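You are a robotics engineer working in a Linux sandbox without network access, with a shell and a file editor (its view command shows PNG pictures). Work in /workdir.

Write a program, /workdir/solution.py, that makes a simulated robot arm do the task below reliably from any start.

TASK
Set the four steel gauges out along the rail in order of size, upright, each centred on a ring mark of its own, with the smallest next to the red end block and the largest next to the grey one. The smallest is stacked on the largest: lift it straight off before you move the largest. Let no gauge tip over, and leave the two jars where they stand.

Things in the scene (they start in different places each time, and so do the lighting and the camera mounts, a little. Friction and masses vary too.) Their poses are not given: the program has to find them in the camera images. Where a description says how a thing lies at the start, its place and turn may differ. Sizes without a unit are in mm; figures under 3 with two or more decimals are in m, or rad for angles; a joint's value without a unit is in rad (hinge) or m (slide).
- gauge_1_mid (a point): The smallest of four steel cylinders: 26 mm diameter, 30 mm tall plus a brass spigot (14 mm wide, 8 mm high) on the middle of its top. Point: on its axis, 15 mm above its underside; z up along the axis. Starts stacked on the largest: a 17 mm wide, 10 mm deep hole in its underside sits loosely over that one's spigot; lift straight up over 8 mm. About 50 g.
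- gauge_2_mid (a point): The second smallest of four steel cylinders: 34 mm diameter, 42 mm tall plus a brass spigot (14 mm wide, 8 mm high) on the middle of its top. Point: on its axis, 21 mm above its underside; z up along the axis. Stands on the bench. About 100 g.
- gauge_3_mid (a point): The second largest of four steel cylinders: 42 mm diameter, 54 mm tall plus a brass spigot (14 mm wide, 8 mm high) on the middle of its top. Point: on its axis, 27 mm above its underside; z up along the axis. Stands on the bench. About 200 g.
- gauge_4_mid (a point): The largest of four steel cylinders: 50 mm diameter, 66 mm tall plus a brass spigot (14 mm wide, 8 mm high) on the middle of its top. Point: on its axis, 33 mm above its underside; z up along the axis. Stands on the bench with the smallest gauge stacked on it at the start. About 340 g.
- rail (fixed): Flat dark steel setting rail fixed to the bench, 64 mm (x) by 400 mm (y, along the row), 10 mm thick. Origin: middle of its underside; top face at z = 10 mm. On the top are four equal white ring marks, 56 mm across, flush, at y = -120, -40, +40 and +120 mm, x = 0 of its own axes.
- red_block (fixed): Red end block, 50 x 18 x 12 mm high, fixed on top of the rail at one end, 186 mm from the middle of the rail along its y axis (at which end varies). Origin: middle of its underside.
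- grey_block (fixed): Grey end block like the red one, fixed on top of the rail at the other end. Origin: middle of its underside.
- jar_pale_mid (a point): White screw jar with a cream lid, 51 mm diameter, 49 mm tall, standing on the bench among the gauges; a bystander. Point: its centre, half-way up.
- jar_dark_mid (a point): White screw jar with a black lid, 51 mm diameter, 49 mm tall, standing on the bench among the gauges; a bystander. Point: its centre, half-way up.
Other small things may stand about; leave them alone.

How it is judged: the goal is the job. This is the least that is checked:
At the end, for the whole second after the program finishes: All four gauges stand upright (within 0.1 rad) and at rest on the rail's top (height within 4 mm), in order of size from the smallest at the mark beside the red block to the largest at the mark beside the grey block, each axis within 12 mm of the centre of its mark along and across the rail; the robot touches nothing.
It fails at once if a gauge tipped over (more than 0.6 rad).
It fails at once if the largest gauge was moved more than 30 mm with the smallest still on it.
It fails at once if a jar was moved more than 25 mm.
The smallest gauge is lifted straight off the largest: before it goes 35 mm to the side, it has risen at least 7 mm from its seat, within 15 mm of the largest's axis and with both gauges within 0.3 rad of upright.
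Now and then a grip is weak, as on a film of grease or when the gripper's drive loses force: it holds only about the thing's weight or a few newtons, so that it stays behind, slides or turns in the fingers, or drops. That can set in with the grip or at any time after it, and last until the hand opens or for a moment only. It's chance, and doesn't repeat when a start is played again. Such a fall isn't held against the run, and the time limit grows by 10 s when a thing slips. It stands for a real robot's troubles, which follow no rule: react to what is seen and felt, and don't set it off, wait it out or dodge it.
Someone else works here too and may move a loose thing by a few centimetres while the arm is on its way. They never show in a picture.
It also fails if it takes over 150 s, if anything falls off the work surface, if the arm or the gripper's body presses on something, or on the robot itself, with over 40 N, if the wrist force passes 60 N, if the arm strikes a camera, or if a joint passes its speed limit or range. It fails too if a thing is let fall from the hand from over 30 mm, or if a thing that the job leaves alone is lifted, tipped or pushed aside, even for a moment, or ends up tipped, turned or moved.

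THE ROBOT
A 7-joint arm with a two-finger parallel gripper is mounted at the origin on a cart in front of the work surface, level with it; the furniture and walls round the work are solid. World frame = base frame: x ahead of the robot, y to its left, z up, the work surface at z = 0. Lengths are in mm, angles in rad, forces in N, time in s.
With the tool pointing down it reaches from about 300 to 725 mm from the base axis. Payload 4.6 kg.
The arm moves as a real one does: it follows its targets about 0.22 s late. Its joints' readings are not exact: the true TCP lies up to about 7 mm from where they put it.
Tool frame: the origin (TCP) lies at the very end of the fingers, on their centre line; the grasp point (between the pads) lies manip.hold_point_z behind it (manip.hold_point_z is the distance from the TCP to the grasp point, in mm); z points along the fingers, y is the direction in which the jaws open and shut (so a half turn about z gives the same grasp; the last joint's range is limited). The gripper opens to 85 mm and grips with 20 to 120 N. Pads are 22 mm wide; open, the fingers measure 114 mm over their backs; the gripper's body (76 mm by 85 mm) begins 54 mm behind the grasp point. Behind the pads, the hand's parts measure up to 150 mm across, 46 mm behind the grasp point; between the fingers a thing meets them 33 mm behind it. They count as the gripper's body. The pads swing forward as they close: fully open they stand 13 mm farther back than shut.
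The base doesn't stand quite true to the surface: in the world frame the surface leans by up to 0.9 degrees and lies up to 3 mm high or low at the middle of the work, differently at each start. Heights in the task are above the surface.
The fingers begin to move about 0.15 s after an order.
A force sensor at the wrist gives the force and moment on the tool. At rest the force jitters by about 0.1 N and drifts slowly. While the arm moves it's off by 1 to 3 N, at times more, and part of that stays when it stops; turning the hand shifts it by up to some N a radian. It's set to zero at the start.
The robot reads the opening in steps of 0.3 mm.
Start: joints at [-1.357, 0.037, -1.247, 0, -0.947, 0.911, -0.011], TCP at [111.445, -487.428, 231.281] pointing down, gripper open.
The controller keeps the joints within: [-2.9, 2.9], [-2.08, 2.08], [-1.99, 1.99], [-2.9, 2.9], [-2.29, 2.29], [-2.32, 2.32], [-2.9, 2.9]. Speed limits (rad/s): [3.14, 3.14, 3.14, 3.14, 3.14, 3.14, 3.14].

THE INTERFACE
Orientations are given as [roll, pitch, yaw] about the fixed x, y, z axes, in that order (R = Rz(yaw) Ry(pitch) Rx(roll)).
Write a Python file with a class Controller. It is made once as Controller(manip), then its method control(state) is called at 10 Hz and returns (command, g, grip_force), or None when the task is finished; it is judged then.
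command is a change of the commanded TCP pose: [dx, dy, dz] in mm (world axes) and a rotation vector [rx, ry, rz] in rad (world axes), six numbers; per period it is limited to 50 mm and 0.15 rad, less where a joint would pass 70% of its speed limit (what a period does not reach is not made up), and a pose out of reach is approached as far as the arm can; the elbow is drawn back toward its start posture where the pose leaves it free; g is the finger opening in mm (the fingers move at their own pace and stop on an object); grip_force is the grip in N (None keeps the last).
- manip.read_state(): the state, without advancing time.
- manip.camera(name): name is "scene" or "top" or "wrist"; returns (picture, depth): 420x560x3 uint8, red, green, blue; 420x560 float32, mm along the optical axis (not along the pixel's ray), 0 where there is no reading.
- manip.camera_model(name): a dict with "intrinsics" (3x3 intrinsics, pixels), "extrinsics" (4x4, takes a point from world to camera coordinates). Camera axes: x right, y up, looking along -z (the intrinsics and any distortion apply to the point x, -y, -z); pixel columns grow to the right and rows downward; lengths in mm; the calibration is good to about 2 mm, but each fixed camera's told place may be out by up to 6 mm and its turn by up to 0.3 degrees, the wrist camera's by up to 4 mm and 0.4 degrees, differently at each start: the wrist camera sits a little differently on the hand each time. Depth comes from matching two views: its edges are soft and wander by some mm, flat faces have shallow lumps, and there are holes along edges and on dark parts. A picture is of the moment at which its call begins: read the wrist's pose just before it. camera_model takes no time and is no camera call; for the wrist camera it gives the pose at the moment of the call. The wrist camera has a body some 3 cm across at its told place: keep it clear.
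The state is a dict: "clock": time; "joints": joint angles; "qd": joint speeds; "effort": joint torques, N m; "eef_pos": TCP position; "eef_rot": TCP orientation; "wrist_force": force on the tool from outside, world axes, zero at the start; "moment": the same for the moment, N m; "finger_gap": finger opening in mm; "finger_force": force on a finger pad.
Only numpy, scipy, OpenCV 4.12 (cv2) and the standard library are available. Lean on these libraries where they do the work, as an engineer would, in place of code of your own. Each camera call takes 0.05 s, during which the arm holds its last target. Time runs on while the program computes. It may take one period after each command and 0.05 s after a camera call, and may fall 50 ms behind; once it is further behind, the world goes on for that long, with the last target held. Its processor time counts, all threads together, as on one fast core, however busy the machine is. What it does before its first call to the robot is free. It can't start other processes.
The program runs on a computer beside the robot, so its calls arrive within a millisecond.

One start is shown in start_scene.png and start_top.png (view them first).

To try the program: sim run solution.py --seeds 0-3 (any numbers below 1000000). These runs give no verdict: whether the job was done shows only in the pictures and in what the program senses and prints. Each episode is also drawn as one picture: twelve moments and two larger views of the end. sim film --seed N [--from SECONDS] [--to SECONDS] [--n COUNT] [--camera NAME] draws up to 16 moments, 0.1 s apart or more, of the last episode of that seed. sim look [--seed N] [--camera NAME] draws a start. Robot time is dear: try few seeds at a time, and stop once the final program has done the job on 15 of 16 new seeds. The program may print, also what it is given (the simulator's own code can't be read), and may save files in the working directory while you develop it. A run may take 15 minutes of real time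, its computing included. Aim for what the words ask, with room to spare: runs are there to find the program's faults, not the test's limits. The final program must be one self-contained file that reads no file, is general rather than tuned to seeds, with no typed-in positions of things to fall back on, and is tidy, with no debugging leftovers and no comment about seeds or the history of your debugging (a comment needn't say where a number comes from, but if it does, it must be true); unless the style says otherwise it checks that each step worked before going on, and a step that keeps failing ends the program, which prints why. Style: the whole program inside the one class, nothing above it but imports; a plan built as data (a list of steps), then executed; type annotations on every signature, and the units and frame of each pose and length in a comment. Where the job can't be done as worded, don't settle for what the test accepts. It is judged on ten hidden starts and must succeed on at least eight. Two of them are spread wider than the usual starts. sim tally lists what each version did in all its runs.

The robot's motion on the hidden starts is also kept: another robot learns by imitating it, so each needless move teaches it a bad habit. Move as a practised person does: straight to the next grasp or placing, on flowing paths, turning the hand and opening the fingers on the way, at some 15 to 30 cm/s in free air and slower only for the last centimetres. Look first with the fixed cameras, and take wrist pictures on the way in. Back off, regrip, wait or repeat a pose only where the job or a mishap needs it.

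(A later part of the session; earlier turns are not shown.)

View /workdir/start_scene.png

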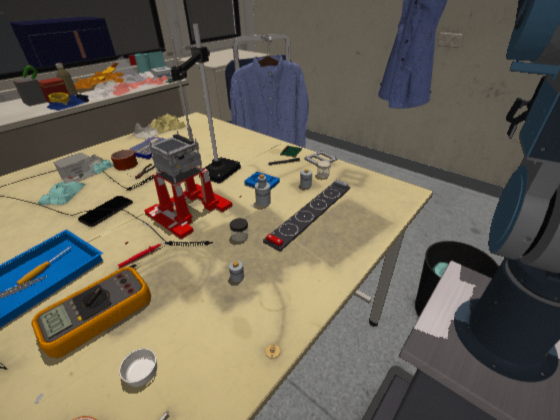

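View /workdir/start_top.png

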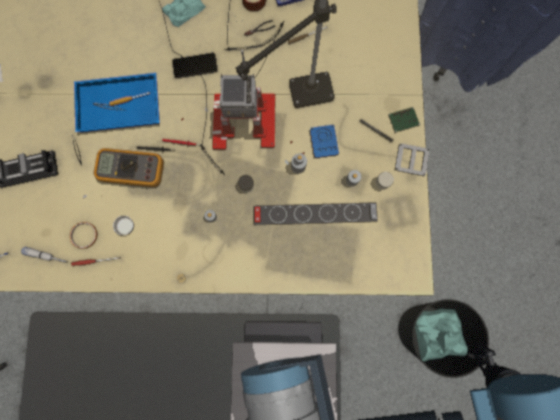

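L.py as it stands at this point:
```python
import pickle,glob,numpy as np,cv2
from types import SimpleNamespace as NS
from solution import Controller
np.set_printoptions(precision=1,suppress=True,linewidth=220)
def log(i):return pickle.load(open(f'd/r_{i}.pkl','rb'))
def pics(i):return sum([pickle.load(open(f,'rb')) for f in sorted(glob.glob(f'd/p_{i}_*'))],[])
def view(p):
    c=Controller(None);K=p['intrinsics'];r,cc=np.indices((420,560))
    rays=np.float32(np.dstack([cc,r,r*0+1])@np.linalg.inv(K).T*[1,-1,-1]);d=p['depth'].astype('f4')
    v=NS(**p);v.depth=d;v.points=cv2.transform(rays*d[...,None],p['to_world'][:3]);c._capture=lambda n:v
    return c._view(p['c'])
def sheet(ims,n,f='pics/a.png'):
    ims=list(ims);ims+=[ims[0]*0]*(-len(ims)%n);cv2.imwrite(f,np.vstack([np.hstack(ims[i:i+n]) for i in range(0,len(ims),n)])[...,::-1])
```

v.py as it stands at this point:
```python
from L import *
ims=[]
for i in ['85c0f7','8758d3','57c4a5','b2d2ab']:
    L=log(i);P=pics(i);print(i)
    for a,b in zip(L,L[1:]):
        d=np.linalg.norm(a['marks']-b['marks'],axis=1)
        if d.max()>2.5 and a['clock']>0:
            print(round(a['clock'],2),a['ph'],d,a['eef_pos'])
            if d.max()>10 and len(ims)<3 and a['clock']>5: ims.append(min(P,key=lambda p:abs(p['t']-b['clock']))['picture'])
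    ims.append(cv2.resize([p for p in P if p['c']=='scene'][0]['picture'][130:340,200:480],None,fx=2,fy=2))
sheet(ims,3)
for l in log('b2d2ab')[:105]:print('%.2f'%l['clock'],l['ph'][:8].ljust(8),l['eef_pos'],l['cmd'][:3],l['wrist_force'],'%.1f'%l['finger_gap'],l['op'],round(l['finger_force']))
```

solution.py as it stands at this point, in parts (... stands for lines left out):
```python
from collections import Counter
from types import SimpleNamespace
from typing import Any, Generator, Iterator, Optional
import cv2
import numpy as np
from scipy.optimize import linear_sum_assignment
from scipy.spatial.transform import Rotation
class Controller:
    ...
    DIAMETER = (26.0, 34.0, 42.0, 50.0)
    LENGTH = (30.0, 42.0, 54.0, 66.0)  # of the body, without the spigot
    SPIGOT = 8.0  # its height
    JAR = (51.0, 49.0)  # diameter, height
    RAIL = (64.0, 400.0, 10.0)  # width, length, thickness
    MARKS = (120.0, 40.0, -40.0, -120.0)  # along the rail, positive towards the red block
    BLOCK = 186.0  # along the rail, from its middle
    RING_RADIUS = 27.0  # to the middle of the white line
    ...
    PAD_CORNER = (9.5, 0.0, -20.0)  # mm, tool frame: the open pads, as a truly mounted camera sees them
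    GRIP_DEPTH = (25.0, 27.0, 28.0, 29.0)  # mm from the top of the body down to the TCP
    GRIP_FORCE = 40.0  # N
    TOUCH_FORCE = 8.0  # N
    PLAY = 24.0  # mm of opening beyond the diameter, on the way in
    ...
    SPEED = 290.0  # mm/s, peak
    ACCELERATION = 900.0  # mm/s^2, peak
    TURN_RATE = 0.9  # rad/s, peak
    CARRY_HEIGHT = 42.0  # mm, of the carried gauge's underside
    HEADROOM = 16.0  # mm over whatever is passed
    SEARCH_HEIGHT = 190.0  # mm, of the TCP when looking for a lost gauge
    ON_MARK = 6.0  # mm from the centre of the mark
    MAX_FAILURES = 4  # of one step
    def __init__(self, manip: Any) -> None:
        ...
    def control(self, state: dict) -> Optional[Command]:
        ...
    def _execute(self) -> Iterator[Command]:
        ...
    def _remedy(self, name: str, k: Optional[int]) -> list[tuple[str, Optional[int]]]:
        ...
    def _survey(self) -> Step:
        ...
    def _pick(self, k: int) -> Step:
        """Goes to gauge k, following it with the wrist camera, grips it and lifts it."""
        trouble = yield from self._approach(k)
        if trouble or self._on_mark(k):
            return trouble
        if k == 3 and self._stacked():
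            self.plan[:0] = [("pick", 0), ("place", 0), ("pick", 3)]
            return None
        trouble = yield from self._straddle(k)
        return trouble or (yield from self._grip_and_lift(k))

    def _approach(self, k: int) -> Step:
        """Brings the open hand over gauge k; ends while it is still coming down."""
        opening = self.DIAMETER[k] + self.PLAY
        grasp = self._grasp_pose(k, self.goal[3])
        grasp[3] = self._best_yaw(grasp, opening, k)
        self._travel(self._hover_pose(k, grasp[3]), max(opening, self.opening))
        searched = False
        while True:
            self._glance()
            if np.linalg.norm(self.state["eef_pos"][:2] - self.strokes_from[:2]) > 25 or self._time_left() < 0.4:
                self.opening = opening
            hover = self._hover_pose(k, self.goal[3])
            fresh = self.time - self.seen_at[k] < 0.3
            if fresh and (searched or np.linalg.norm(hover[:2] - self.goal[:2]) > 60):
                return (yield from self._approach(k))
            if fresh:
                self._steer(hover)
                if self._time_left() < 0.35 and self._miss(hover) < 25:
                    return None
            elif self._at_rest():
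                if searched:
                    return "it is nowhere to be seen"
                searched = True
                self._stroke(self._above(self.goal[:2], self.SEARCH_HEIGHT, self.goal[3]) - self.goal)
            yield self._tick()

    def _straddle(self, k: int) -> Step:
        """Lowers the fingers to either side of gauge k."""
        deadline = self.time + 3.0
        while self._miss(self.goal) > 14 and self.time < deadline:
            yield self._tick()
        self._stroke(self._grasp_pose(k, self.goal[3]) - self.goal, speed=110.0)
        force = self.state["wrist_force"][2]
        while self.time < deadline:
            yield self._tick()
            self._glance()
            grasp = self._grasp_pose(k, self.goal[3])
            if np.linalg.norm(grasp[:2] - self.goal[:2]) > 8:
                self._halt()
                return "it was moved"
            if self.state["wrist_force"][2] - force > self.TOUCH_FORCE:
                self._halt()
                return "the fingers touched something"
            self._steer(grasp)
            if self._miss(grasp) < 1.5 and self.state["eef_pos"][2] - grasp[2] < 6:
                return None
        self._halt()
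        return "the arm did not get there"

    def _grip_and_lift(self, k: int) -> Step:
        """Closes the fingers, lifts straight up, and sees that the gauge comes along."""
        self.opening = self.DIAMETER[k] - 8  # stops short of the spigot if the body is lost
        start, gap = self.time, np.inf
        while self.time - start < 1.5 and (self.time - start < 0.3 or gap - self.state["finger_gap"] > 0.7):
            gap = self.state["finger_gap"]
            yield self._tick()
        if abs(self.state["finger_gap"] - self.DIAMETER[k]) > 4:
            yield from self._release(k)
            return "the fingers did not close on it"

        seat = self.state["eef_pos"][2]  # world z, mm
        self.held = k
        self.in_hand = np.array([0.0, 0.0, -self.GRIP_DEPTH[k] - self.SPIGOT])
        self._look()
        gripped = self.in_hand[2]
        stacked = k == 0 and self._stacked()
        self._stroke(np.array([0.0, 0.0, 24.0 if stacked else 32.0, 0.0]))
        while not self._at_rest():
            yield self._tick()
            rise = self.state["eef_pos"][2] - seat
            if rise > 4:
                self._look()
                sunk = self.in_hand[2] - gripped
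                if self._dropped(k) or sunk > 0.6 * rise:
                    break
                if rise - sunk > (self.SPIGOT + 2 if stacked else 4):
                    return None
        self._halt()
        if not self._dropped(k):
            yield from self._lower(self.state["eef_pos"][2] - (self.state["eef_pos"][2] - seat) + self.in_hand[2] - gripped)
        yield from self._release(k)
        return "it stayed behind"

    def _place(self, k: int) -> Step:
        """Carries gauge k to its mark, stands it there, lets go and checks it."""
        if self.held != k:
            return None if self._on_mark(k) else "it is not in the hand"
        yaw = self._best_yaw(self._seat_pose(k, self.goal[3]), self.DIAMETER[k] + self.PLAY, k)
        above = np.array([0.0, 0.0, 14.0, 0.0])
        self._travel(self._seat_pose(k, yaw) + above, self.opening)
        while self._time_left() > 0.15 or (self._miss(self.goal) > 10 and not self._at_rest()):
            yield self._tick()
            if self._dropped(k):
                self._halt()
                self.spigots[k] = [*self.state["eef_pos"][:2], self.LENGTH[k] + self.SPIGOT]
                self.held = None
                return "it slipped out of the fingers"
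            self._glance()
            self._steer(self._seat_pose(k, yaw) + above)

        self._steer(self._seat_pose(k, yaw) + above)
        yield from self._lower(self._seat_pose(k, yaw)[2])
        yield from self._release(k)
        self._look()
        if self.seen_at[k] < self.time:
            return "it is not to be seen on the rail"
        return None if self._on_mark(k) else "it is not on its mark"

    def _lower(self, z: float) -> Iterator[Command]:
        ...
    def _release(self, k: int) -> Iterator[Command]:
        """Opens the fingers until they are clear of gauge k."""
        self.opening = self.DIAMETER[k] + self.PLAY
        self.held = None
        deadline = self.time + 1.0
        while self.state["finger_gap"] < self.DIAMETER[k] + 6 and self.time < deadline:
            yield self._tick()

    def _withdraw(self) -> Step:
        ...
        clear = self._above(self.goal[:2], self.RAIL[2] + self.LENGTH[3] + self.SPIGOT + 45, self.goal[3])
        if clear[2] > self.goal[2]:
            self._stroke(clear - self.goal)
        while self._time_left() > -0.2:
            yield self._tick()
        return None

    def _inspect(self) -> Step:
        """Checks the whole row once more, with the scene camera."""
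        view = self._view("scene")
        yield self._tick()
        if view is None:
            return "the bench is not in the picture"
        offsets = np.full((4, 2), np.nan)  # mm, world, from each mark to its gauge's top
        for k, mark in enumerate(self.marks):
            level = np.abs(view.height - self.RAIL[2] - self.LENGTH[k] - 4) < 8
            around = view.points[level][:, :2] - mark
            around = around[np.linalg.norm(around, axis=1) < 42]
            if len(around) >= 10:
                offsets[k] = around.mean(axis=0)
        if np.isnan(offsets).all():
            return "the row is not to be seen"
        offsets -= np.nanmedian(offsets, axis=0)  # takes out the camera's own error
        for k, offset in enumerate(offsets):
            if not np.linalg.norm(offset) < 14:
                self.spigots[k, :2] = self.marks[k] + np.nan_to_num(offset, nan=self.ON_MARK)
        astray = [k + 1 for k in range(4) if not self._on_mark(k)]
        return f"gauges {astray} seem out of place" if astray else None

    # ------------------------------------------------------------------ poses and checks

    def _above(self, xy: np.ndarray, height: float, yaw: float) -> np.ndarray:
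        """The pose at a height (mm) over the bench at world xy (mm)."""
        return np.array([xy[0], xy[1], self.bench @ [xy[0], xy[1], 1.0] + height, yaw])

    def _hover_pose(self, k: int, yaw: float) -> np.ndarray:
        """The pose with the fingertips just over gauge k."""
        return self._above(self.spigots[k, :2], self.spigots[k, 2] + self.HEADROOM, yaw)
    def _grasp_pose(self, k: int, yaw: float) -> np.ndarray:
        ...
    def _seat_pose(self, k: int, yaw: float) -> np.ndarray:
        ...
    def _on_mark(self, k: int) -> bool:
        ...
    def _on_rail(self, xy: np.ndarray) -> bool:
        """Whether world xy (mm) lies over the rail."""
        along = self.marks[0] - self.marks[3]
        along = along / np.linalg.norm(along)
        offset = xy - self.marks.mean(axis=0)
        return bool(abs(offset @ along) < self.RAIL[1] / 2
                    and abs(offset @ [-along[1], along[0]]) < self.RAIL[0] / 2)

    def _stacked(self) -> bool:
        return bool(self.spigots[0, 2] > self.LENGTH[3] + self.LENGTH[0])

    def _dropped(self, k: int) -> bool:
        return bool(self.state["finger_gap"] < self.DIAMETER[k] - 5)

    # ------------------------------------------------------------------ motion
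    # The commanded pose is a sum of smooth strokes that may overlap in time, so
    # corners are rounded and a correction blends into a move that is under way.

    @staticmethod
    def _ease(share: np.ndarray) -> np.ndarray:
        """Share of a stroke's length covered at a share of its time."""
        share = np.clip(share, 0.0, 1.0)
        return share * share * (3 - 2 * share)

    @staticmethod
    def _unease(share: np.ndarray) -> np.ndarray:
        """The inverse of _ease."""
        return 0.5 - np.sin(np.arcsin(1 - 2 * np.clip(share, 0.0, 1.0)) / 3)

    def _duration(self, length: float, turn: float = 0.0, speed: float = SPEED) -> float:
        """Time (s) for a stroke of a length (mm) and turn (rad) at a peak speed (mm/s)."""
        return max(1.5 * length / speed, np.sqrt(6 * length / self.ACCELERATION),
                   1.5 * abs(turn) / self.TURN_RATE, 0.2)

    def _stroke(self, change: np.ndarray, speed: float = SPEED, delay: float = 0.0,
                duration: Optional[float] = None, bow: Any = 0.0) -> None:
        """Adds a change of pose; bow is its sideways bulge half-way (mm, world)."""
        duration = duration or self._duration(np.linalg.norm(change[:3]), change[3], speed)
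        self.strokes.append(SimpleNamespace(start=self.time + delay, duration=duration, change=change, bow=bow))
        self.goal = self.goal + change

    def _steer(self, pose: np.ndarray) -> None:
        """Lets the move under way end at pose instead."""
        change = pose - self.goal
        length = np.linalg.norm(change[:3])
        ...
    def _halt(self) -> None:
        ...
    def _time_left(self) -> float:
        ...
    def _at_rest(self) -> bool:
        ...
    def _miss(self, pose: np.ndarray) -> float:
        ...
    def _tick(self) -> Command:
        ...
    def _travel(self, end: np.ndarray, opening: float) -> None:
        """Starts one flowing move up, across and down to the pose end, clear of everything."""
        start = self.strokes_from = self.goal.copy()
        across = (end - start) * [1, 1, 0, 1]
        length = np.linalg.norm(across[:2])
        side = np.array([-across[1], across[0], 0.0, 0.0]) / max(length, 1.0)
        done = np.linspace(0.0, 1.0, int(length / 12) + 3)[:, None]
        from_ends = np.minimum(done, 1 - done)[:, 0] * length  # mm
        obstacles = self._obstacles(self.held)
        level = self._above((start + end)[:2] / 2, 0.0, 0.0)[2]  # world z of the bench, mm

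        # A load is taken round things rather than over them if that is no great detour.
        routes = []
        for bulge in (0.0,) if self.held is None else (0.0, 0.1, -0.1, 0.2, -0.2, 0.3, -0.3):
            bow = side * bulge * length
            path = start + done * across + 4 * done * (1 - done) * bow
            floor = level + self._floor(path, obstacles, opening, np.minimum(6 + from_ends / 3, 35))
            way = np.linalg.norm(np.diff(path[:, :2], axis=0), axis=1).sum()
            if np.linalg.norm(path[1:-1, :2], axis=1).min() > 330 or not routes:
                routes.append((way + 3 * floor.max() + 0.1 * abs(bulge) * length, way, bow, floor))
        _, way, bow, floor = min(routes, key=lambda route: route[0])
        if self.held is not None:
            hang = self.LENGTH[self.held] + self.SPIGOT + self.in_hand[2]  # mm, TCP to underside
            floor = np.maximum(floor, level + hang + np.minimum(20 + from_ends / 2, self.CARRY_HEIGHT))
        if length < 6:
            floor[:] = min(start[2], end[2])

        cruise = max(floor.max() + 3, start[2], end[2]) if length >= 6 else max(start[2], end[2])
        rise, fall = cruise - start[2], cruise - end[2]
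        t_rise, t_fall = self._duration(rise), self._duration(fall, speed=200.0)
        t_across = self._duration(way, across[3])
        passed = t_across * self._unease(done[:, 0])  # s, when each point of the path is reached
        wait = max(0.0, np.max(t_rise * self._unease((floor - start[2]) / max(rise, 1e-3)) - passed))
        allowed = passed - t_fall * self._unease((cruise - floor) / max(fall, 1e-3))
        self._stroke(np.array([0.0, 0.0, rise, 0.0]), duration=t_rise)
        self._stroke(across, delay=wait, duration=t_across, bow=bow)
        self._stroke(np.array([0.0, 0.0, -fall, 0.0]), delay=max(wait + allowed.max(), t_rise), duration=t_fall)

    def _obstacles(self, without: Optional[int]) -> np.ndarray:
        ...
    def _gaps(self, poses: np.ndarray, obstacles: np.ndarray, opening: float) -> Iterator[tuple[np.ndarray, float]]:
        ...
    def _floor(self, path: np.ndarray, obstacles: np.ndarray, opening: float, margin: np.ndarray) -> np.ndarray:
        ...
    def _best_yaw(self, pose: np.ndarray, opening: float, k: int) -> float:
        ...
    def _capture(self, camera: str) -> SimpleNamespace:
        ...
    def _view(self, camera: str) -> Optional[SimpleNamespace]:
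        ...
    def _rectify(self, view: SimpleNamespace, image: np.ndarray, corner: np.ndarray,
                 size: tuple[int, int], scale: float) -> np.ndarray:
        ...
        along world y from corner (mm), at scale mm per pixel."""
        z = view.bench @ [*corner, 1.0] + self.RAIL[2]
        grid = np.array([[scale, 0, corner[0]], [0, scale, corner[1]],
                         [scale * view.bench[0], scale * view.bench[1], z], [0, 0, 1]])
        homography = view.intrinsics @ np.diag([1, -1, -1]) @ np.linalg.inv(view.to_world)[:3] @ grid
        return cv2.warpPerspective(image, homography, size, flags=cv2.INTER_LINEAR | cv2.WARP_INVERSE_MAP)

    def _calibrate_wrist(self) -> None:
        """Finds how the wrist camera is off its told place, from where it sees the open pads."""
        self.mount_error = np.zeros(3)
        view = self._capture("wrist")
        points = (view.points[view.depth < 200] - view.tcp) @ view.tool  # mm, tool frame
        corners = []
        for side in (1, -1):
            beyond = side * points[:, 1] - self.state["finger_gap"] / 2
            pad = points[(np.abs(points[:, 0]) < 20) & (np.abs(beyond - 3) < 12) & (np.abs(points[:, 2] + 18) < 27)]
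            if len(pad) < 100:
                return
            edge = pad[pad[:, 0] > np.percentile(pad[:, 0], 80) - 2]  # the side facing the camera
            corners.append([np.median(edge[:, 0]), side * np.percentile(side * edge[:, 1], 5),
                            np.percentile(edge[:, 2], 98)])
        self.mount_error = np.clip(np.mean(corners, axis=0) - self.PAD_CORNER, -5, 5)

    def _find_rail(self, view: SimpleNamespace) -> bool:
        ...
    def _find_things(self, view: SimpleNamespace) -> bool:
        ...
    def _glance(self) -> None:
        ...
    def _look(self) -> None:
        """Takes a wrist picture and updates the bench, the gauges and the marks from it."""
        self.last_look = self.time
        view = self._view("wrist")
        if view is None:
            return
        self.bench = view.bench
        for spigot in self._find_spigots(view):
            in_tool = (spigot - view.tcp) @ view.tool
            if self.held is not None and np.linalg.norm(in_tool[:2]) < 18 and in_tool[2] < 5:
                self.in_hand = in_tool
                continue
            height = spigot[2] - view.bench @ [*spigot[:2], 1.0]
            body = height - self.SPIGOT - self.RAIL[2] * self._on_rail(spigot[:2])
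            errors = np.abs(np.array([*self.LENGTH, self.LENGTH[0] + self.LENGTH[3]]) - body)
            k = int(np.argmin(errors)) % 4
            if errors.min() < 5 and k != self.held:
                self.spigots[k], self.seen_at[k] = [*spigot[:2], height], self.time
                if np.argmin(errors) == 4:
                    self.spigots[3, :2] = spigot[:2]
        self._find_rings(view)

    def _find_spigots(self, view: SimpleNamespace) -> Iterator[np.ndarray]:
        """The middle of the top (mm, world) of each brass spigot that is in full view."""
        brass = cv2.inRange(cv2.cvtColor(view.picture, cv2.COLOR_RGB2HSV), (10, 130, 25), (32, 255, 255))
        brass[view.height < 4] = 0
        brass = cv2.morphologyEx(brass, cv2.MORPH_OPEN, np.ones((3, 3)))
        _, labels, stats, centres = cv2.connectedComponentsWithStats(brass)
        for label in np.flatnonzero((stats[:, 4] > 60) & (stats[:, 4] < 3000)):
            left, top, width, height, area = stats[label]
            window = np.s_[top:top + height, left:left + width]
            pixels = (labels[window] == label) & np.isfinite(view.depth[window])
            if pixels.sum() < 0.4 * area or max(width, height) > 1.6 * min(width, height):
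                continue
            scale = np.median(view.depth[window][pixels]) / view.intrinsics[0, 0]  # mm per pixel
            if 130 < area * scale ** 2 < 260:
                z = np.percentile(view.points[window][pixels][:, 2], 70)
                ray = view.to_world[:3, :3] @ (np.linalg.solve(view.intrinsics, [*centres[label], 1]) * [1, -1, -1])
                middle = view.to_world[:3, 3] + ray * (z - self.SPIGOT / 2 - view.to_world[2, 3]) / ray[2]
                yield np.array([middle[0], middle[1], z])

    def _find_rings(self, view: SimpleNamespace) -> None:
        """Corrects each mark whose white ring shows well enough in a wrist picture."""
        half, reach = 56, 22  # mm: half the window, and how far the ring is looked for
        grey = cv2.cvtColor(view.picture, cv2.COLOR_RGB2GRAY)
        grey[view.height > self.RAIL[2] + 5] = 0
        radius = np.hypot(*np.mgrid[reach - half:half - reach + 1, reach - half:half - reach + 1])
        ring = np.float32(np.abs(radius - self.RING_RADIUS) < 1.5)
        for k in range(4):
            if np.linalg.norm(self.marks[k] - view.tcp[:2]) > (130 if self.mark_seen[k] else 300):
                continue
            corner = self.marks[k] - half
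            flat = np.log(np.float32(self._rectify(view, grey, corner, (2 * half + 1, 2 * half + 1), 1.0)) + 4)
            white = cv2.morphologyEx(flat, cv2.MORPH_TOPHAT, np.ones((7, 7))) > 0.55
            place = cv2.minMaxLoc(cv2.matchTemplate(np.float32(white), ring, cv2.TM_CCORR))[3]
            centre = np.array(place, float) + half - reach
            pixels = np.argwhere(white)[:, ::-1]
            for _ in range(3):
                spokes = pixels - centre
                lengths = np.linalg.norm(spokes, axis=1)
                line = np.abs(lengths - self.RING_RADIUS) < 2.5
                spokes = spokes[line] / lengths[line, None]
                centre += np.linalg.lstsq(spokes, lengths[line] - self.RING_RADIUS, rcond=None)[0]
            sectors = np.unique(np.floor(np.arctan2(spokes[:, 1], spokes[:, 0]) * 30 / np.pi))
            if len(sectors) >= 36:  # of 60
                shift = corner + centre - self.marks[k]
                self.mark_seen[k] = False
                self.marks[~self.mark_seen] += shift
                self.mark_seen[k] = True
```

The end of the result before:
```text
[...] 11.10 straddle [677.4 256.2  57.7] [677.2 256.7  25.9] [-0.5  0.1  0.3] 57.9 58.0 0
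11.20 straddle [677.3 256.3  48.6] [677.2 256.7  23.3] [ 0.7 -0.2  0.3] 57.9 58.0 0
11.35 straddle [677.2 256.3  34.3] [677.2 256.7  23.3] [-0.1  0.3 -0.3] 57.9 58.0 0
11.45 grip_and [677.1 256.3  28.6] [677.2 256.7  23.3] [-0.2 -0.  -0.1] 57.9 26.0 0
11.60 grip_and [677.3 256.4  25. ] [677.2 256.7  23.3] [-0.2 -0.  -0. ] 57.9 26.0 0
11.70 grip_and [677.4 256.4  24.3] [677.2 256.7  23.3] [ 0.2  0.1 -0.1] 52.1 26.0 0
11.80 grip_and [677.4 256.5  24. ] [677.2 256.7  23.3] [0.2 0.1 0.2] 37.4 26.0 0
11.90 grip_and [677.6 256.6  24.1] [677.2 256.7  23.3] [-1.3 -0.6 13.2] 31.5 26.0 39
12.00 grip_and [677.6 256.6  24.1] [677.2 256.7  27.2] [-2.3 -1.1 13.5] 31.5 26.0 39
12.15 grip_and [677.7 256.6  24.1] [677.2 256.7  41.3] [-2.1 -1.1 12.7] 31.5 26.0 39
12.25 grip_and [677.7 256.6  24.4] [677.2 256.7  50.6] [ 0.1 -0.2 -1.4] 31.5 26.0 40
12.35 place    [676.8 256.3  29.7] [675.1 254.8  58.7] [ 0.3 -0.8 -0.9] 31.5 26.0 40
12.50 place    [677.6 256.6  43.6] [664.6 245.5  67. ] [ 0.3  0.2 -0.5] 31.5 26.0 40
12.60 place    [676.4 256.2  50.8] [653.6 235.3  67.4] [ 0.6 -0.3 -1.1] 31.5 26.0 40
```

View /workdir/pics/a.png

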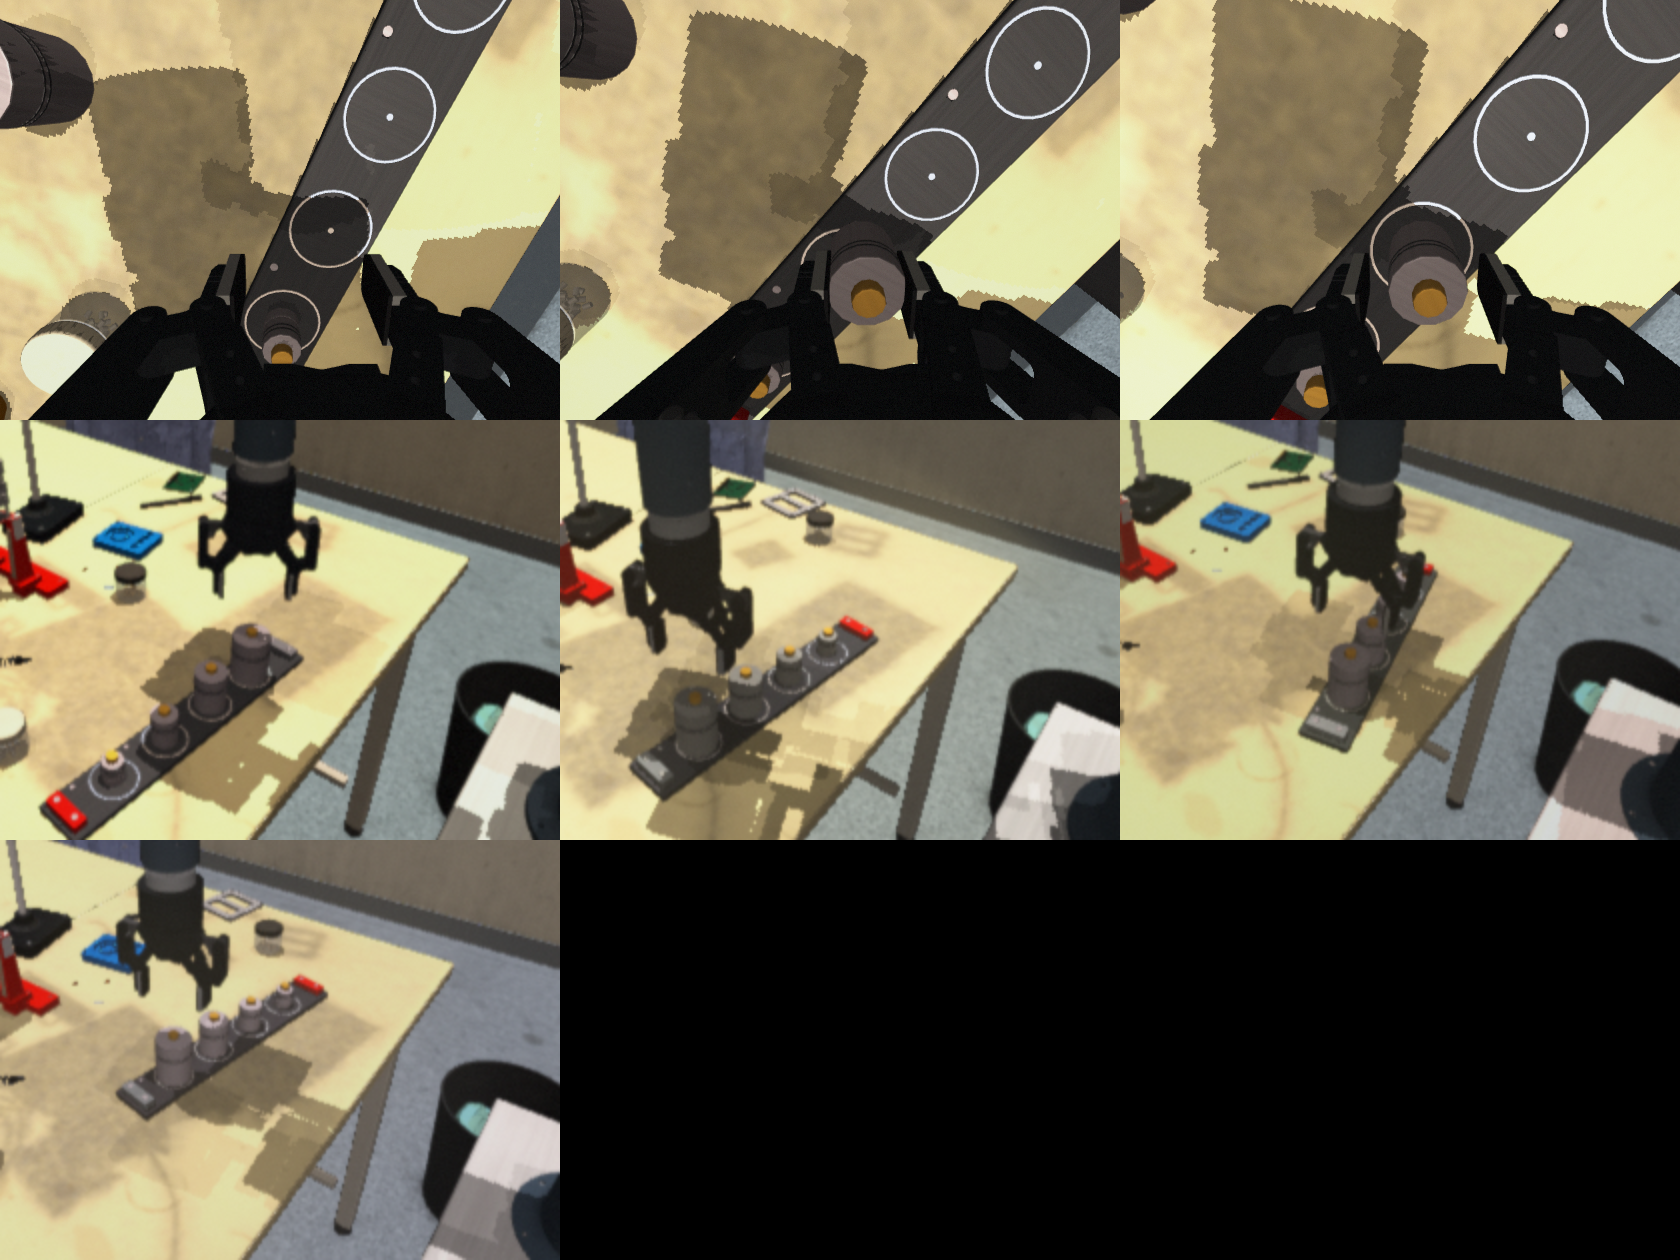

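```bash
cd /workdir; cat > ed.py <<'E'
import re
def rep(a,b,f='solution.py'):
    s=open(f).read();assert s.count(a)==1,(s.count(a),a);open(f,'w').write(s.replace(a,b))
def method(name,new,f='solution.py'):
    s=open(f).read();i=s.index(f'    def {name}(');m=re.search(r'\n\n    (def |@|# ---)',s[i:])
    j=i+m.start() if m else len(s)-1
    open(f,'w').write(s[:i]+new.strip('\n')+s[j:])
E
cat > e1.py <<'E'
from ed import *
method('_find_rings','''
    def _find_rings(self, view: SimpleNamespace) -> None:
        """Corrects each free mark whose white ring shows nearly whole in a wrist picture."""
        grey = cv2.cvtColor(view.picture, cv2.COLOR_RGB2GRAY)
        raised = cv2.morphologyEx(np.uint8(view.height > self.RAIL[2] + 5), cv2.MORPH_CLOSE, np.ones((15, 15)))
        unhidden = 1 - cv2.dilate(raised, np.ones((7, 7)))
        radius = np.hypot(*np.mgrid[-32:33, -32:33])  # mm
        line = np.abs(radius - self.RING_RADIUS) < 1.5
        ring = np.float32(line - 0.5 * (~line & (radius > 18) & (radius < 32)))
        for k in range(4):
            if self._on_mark(k) or np.linalg.norm(self.marks[k] - view.tcp[:2]) > (130 if self.mark_seen[k] else 300):
                continue
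            reach = 7 if self.mark_seen[k] else 26  # mm the ring may be from where it is expected
            corner, size = self.marks[k] - reach - 32, (2 * reach + 65,) * 2
            flat = np.log(np.float32(self._rectify(view, grey, corner, size, 1.0)) + 10)
            white = cv2.morphologyEx(flat, cv2.MORPH_TOPHAT, np.ones((7, 7))) > 0.45
            white &= self._rectify(view, unhidden, corner, size, 1.0) > 0
            centre = np.array(cv2.minMaxLoc(cv2.matchTemplate(np.float32(white), ring, cv2.TM_CCORR))[3]) + 32.0
            pixels = np.argwhere(white)[:, ::-1]
            for _ in range(3):
                lengths = np.linalg.norm(pixels - centre, axis=1)
                on_line = np.abs(lengths - self.RING_RADIUS) < 2.5
                spokes = (pixels - centre)[on_line] / lengths[on_line, None]
                centre += np.linalg.lstsq(spokes, lengths[on_line] - self.RING_RADIUS, rcond=None)[0]
            sectors = np.unique(np.floor(np.arctan2(spokes[:, 1], spokes[:, 0]) * 30 / np.pi))  # of 60
            if len(sectors) >= 40 and on_line.sum() > 0.7 * np.sum(lengths < self.RING_RADIUS + 2.5):
                self.mark_seen[k] = False
                self.marks[~self.mark_seen] += corner + centre - self.marks[k]
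                self.mark_seen[k] = True
''')
method('_inspect','''
    def _inspect(self) -> Step:
        """Checks the whole row once more, as far as the scene camera can see it."""
        view = self._view("scene")
        yield self._tick()
        if view is None:
            return "the bench is not in the picture"
        colour = np.float32(view.picture)
        brass = (colour[..., 0] - colour[..., 2] > 0.26 * colour.sum(axis=2)) & (colour[..., 1] > 0.55 * colour[..., 0])
        brass = np.argwhere(brass & (view.height > 25))[:, ::-1]
        offsets = {}  # mm, world: from each mark to the spigot seen over it
        for k, mark in enumerate(self.marks):
            top = np.array([*mark, view.bench @ [*mark, 1.0] + self.RAIL[2] + self.LENGTH[k]])
            seen = self._cast(view, brass, top[2] + self.SPIGOT / 2)[:, :2] - mark
            seen = seen[np.linalg.norm(seen, axis=1) < 40]
            if len(seen) >= 4:
                offsets[k] = np.median(seen, axis=0)
            elif self._sees_through(view, top - [0.0, 0.0, 10.0]):
                self.spigots[k, :2] = mark + self.ON_MARK
        for k, offset in offsets.items():
            offset = offset - np.median(list(offsets.values()), axis=0)  # less the camera's own error
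            if np.linalg.norm(offset) > 10:
                self.spigots[k, :2] = self.marks[k] + offset
        astray = [k + 1 for k in range(4) if not self._on_mark(k)]
        return f"gauges {astray} seem out of place" if astray else None
''')
rep('''                ray = view.to_world[:3, :3] @ (np.linalg.solve(view.intrinsics, [*centres[label], 1]) * [1, -1, -1])
                middle = view.to_world[:3, 3] + ray * (z - self.SPIGOT / 2 - view.to_world[2, 3]) / ray[2]
''','''                middle = self._cast(view, centres[[label]], z - self.SPIGOT / 2)[0]
''')
rep('''    def _calibrate_wrist(''','''    @staticmethod
    def _cast(view: SimpleNamespace, pixels: np.ndarray, z: float) -> np.ndarray:
        """Where the rays of pixels (rows of column, row) reach world z; rows of world points, mm."""
        rays = np.column_stack([pixels, np.ones(len(pixels))]) @ np.linalg.inv(view.intrinsics).T * [1, -1, -1]
        rays = rays @ view.to_world[:3, :3].T
        return view.to_world[:3, 3] + rays * (z - view.to_world[2, 3]) / rays[:, 2:]

    @staticmethod
    def _sees_through(view: SimpleNamespace, point: np.ndarray) -> bool:
        """Whether the camera sees empty space at a world point (mm)."""
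        column, row, depth = view.intrinsics @ ((np.linalg.inv(view.to_world) @ [*point, 1.0])[:3] * [1, -1, -1])
        column, row = int(column / depth), int(row / depth)
        patch = view.depth[max(row - 3, 0):max(row + 4, 0), max(column - 3, 0):max(column + 4, 0)]
        return bool(patch.size and np.mean(patch > depth + 20) > 0.9)

    def _calibrate_wrist(''')
method('_approach','''
    def _approach(self, k: int) -> Step:
        """Brings the open hand over gauge k; ends while it is still coming down."""
        opening = self.DIAMETER[k] + self.PLAY
        self._glance()
        if self._in_sight(k) and self._miss(self.spigots[k]) < 5 and self.opening >= opening:
            return None
        origin = self.goal
        yaw = self._best_yaw(self._grasp_pose(k, self.goal[3]), opening, k)
        self._travel(self._hover_pose(k, yaw), max(opening, self.opening))
        searching = False
        while True:
            yield self._tick()
            self._glance()
            if self._miss(origin) > 25 or self._time_left() < 0.5:
                self.opening = opening
            hover = self._hover_pose(k, yaw)
            if self._in_sight(k):
                if searching or np.linalg.norm(hover[:2] - self.goal[:2]) > 60:
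                    self._halt()
                    return (yield from self._approach(k))
                self._steer(hover)
                if self._time_left() < 0.3:
                    return None
            elif self._at_rest():
                if searching:
                    return "it is nowhere to be seen"
                searching = True
                self._stroke(self._above(self.goal[:2], self.SEARCH_HEIGHT, yaw) - self.goal)
''')
rep('''        deadline = self.time + 3.0
        while self._miss(self.goal) > 14 and self.time < deadline:
            yield self._tick()
        self._stroke(self._grasp_pose(k, self.goal[3]) - self.goal, speed=110.0)
''','''        self._stroke(self._grasp_pose(k, self.goal[3]) - self.goal, speed=110.0)
        deadline = self.time + self._time_left() + 1.5
''')
rep("start = self.strokes_from = self.goal.copy()","start = self.goal")
method('_grip_and_lift','''
    def _grip_and_lift(self, k: int) -> Step:
        """Closes the fingers, lifts straight up, and sees that the gauge comes along."""
        self.opening = self.DIAMETER[k] - 8  # stops short of the spigot if the body is lost
        deadline = self.time + 1.2
        while self.state["finger_gap"] > self.DIAMETER[k] and self.time < deadline:
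            yield self._tick()
        if abs(self.state["finger_gap"] - self.DIAMETER[k]) > 5:
            yield from self._release(k)
            return "the fingers did not close on it"

        seat = self.state["eef_pos"][2]  # mm, world z
        self.held = k
        self.in_hand = np.array([0.0, 0.0, -self.GRIP_DEPTH[k] - self.SPIGOT])
        stacked = k == 0 and self._stacked()
        self._stroke(np.array([0.0, 0.0, 26.0 if stacked else 32.0, 0.0]))
        yield self._tick()
        self._look()
        gripped, lifted = self.in_hand[2], 0.0  # mm: tool z of the spigot, and the gauge's own rise
        while not self._at_rest() and not self._dropped(k):
            yield self._tick()
            rise = self.state["eef_pos"][2] - seat
            if rise > 3:
                self._look()
                sunk = self.in_hand[2] - gripped
                lifted = rise - sunk
                if sunk > min(0.5 * rise + 1, 10):
                    break
                if self._in_sight(k) and sunk < 0.3 * rise and lifted > (self.SPIGOT + 2 if stacked else 3):
                    return None
        self._halt()
        if lifted > 3 and not self._dropped(k):
            yield from self._lower(self.state["eef_pos"][2] - lifted)
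        yield from self._release(k)
        return "it stayed behind"
''')
rep('''        while self._time_left() > 0.15 or (self._miss(self.goal) > 10 and not self._at_rest()):''','''        while self._time_left() > 0.3:''')
rep('''            self._glance()
            self._steer(self._seat_pose(k, yaw) + above)

        self._steer(self._seat_pose(k, yaw) + above)
''','''            gripped = self.in_hand[2]
            self._glance()
            if self.in_hand[2] - gripped > 1.5:  # it slid down: keep its underside clear
                self._stroke(np.array([0.0, 0.0, self.in_hand[2] - gripped, 0.0]))
            self._steer(self._seat_pose(k, yaw) + above)

''')
rep("                self.in_hand = in_tool\n","                self.in_hand, self.seen_at[self.held] = in_tool, self.time\n")
rep('''        self.held = None
        deadline''','''        self.held, self.seen_at[k] = None, -np.inf
        deadline''')
rep('''                self.held = None
                return "it slipped''','''                self.held, self.seen_at[k] = None, -np.inf
                return "it slipped''')
rep("        if self.seen_at[k] < self.time:","        if not self._in_sight(k):")
rep('''    def _stacked(''','''    def _in_sight(self, k: int) -> bool:
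        return bool(self.time - self.seen_at[k] < 0.3)

    def _stacked(''')
E
python3 e1.py; cat > v.py <<'E'
from L import *
import time
for i in ['85c0f7','8758d3','57c4a5','b2d2ab']:
    L=log(i);P=pics(i);c=Controller(None);c.marks=L[1]['marks'].copy();print(i,c.marks.ravel())
    tin=[l for l in L if l['ph']=='inspect'][0]['clock']
    for p in P[2:]:
        if p['t']>tin+.1:break
        v=view(p)
        if v is None: continue
        if p['c']=='scene':
            c._view=lambda n:v;c.spigots=np.c_[c.marks,np.array(c.LENGTH)+18]
            def tr(f,e,a):
                if f.f_code.co_name=='_inspect':
                    if e=='return' and 'offsets' in f.f_locals:print(f.f_locals['offsets'],a)
                    return tr
            import sys;sys.settrace(tr);list(c._inspect());sys.settrace(None);continue
        c.spigots=min(L,key=lambda l:abs(l['clock']-p['t']))['sp']
        m=c.marks.copy();c._find_rings(v);d=np.linalg.norm(m-c.marks,axis=1)
        if d.max()>1.5:print('  %.1f'%p['t'],d,c.mark_seen*1)
for l in log('8758d3'):
    if 26.7<l['clock']<28.5:print('%.2f'%l['clock'],l['ph'][:8].ljust(8),l['eef_pos'],l['cmd'][:3],l['wrist_force'],'%.1f'%l['finger_gap'],l['op'],round(l['finger_force']),l['hand'])
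E
python3 v.py
```

```text
85c0f7 [452.5 275.3 444.2 195.8 435.8 116.2 427.5  36.7]
  3.0 [8.2 8.2 8.2 8.2] [0 0 0 1]
  3.2 [1.7 1.9 0.9 1.1] [0 1 1 1]
  3.5 [1.6 0.  0.9 0.7] [0 1 1 1]
  3.7 [3.3 0.  0.4 0.5] [1 1 1 1]
  7.5 [0.  3.3 0.  0. ] [1 1 1 1]
  10.2 [0.  0.6 2.4 0. ] [1 1 1 1]
  10.4 [0.  0.9 1.  1.7] [1 1 1 1]
{0: array([ 1.4, -1.6]), 1: array([ 2.5, -3.7]), 2: array([ 2.5, -4.7]), 3: array([ 2.7, -1.6])} None
8758d3 [431.5 -47.3 439.8  32.2 448.2 111.8 456.5 191.3]
  2.2 [3.7 3.7 3.7 3.7] [1 0 0 0]
  2.7 [3.1 3.6 3.6 3.6] [1 1 0 0]
  3.0 [1.5 1.4 2.9 2.9] [1 1 0 0]
  3.2 [1.1 1.2 2.3 2.3] [1 1 0 0]
  8.1 [0.  0.  1.7 0. ] [1 1 1 1]
  8.6 [1.7 0.  0.  0. ] [1 1 1 1]
  11.1 [0.  1.7 0.  0. ] [1 1 1 1]
{0: array([-8.2,  0.8]), 1: array([-7.6, -0.8]), 2: array([-5.5, -0.5]), 3: array([-7.8, -0.5])} None
57c4a5 [ 448.9 -137.4  432.3  -59.1  415.7   19.1  399.1   97.4]
  1.9 [7. 7. 7. 7.] [1 0 0 0]
  2.5 [3.3 3.3 3.3 3.3] [1 0 0 0]
  2.7 [1.5 0.2 0.2 0.2] [1 1 0 0]
  3.0 [1.4 1.4 0.1 1.6] [1 1 1 1]
  7.8 [1.5 0.  0.  0. ] [1 1 1 1]
  10.1 [0.  2.2 0.  0. ] [1 1 1 1]
  15.0 [0.  0.  0.  3.6] [1 1 1 1]
  15.2 [0.  0.  2.4 0. ] [1 1 1 1]
  17.5 [0.  0.  2.5 0. ] [1 1 1 1]
  22.6 [0.  0.  1.8 0. ] [1 1 1 1]
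  24.6 [0.  0.  0.  1.6] [1 1 1 1]
  29.4 [0.  0.  0.  1.6] [1 1 1 1]
{2: array([-3.8, -3.9]), 3: array([-3.9, -4.9])} None
b2d2ab [ 477.2 -170.5  489.7  -91.5  502.3  -12.5  514.8   66.5]
  1.7 [2.4 2.4 2.4 2.4] [1 0 0 0]
  2.7 [0.  4.1 4.1 4.1] [1 1 0 0]
  8.6 [0.  1.8 1.8 1.8] [1 1 0 0]
  16.6 [0.  0.  1.7 0. ] [1 1 1 1]
  16.9 [0.  0.  0.6 1.9] [1 1 1 1]
{0: array([6.1, 0.5]), 1: array([ 1.4, -0.6]), 2: array([ 2. , -0.5]), 3: array([ 2.5, -2. ])} None
26.75 grip_and [618.7 302.7  50.8] [618.7 302.8  48.9] [-0.1  0.1  0.1] 74.0 42.0 0 [ -0.4   0.3 -35. ]
26.85 grip_and [618.8 302.7  49.9] [618.7 302.8  48.9] [-0.1  0.4  0.1] 74.0 42.0 0 [ -0.4   0.3 -35. ]
26.95 grip_and [618.9 302.8  49.5] [618.7 302.8  48.9] [ 0.  -0.1 -0.2] 68.4 42.0 0 [ -0.4   0.3 -35. ]
27.05 grip_and [619.  302.8  49.3] [618.7 302.8  48.9] [ 0.2 -0.2  0. ] 53.7 42.0 0 [ -0.4   0.3 -35. ]
27.15 grip_and [619.2 302.9  49.6] [618.7 302.8  48.9] [-1.8 -1.4 13.8] 47.8 42.0 40 [ -0.4   0.3 -35. ]
27.25 grip_and [619.2 302.9  49.6] [618.7 302.8  52.7] [-2.  -1.1 13.8] 47.8 42.0 40 [  0.4   0.4 -35.8]
27.40 grip_and [619.4 303.   49.4] [618.7 302.8  66.8] [1.2 0.2 1.6] 48.1 42.0 20 [  0.4   0.4 -35.8]
27.50 grip_and [618.9 302.8  49.8] [618.7 302.8  76.1] [ 0.4  0.4 -2.2] 48.3 42.0 18 [  0.4   0.4 -35.8]
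27.60 release  [618.1 302.4  55.2] [618.7 302.8  75. ] [-0.2 -0.3 -2.1] 48.3 74.0 15 [  0.1   0.2 -30.6]
27.75 release  [618.9 302.8  68.9] [618.7 302.8  70.2] [-0.9 -0.2 -0.8] 47.5 74.0 16 [  0.1   0.2 -30.6]
27.85 release  [619.1 302.9  72.9] [618.7 302.8  65.8] [ 0.2 -0.   0.8] 52.6 74.0 0 [  0.1   0.2 -30.6]
27.95 approach [619.1 302.9  73.2] [618.7 302.6  65.4] [ 0.2 -0.3 -0. ] 67.0 74.0 0 [  0.1   0.2 -30.6]
28.10 approach [618.5 302.6  69.5] [618.6 302.3  75.9] [-0.4 -0.1  0.1] 74.0 74.0 0 [  0.1   0.2 -30.6]
28.20 approach [618.3 302.5  67.5] [618.6 302.3  86.6] [-0.2 -0.2 -0.8] 74.0 74.0 0 [  0.1   0.2 -30.6]
28.35 approach [618.4 302.6  70.8] [618.6 302.3  99.9] [ 0.3  0.1 -0.4] 74.0 74.0 0 [  0.1   0.2 -30.6]
28.45 straddle [618.4 302.6  77.5] [618.6 302.3  98.7] [-0.7 -0.1 -0.8] 74.0 74.0 0 [  0.1   0.2 -30.6]
```

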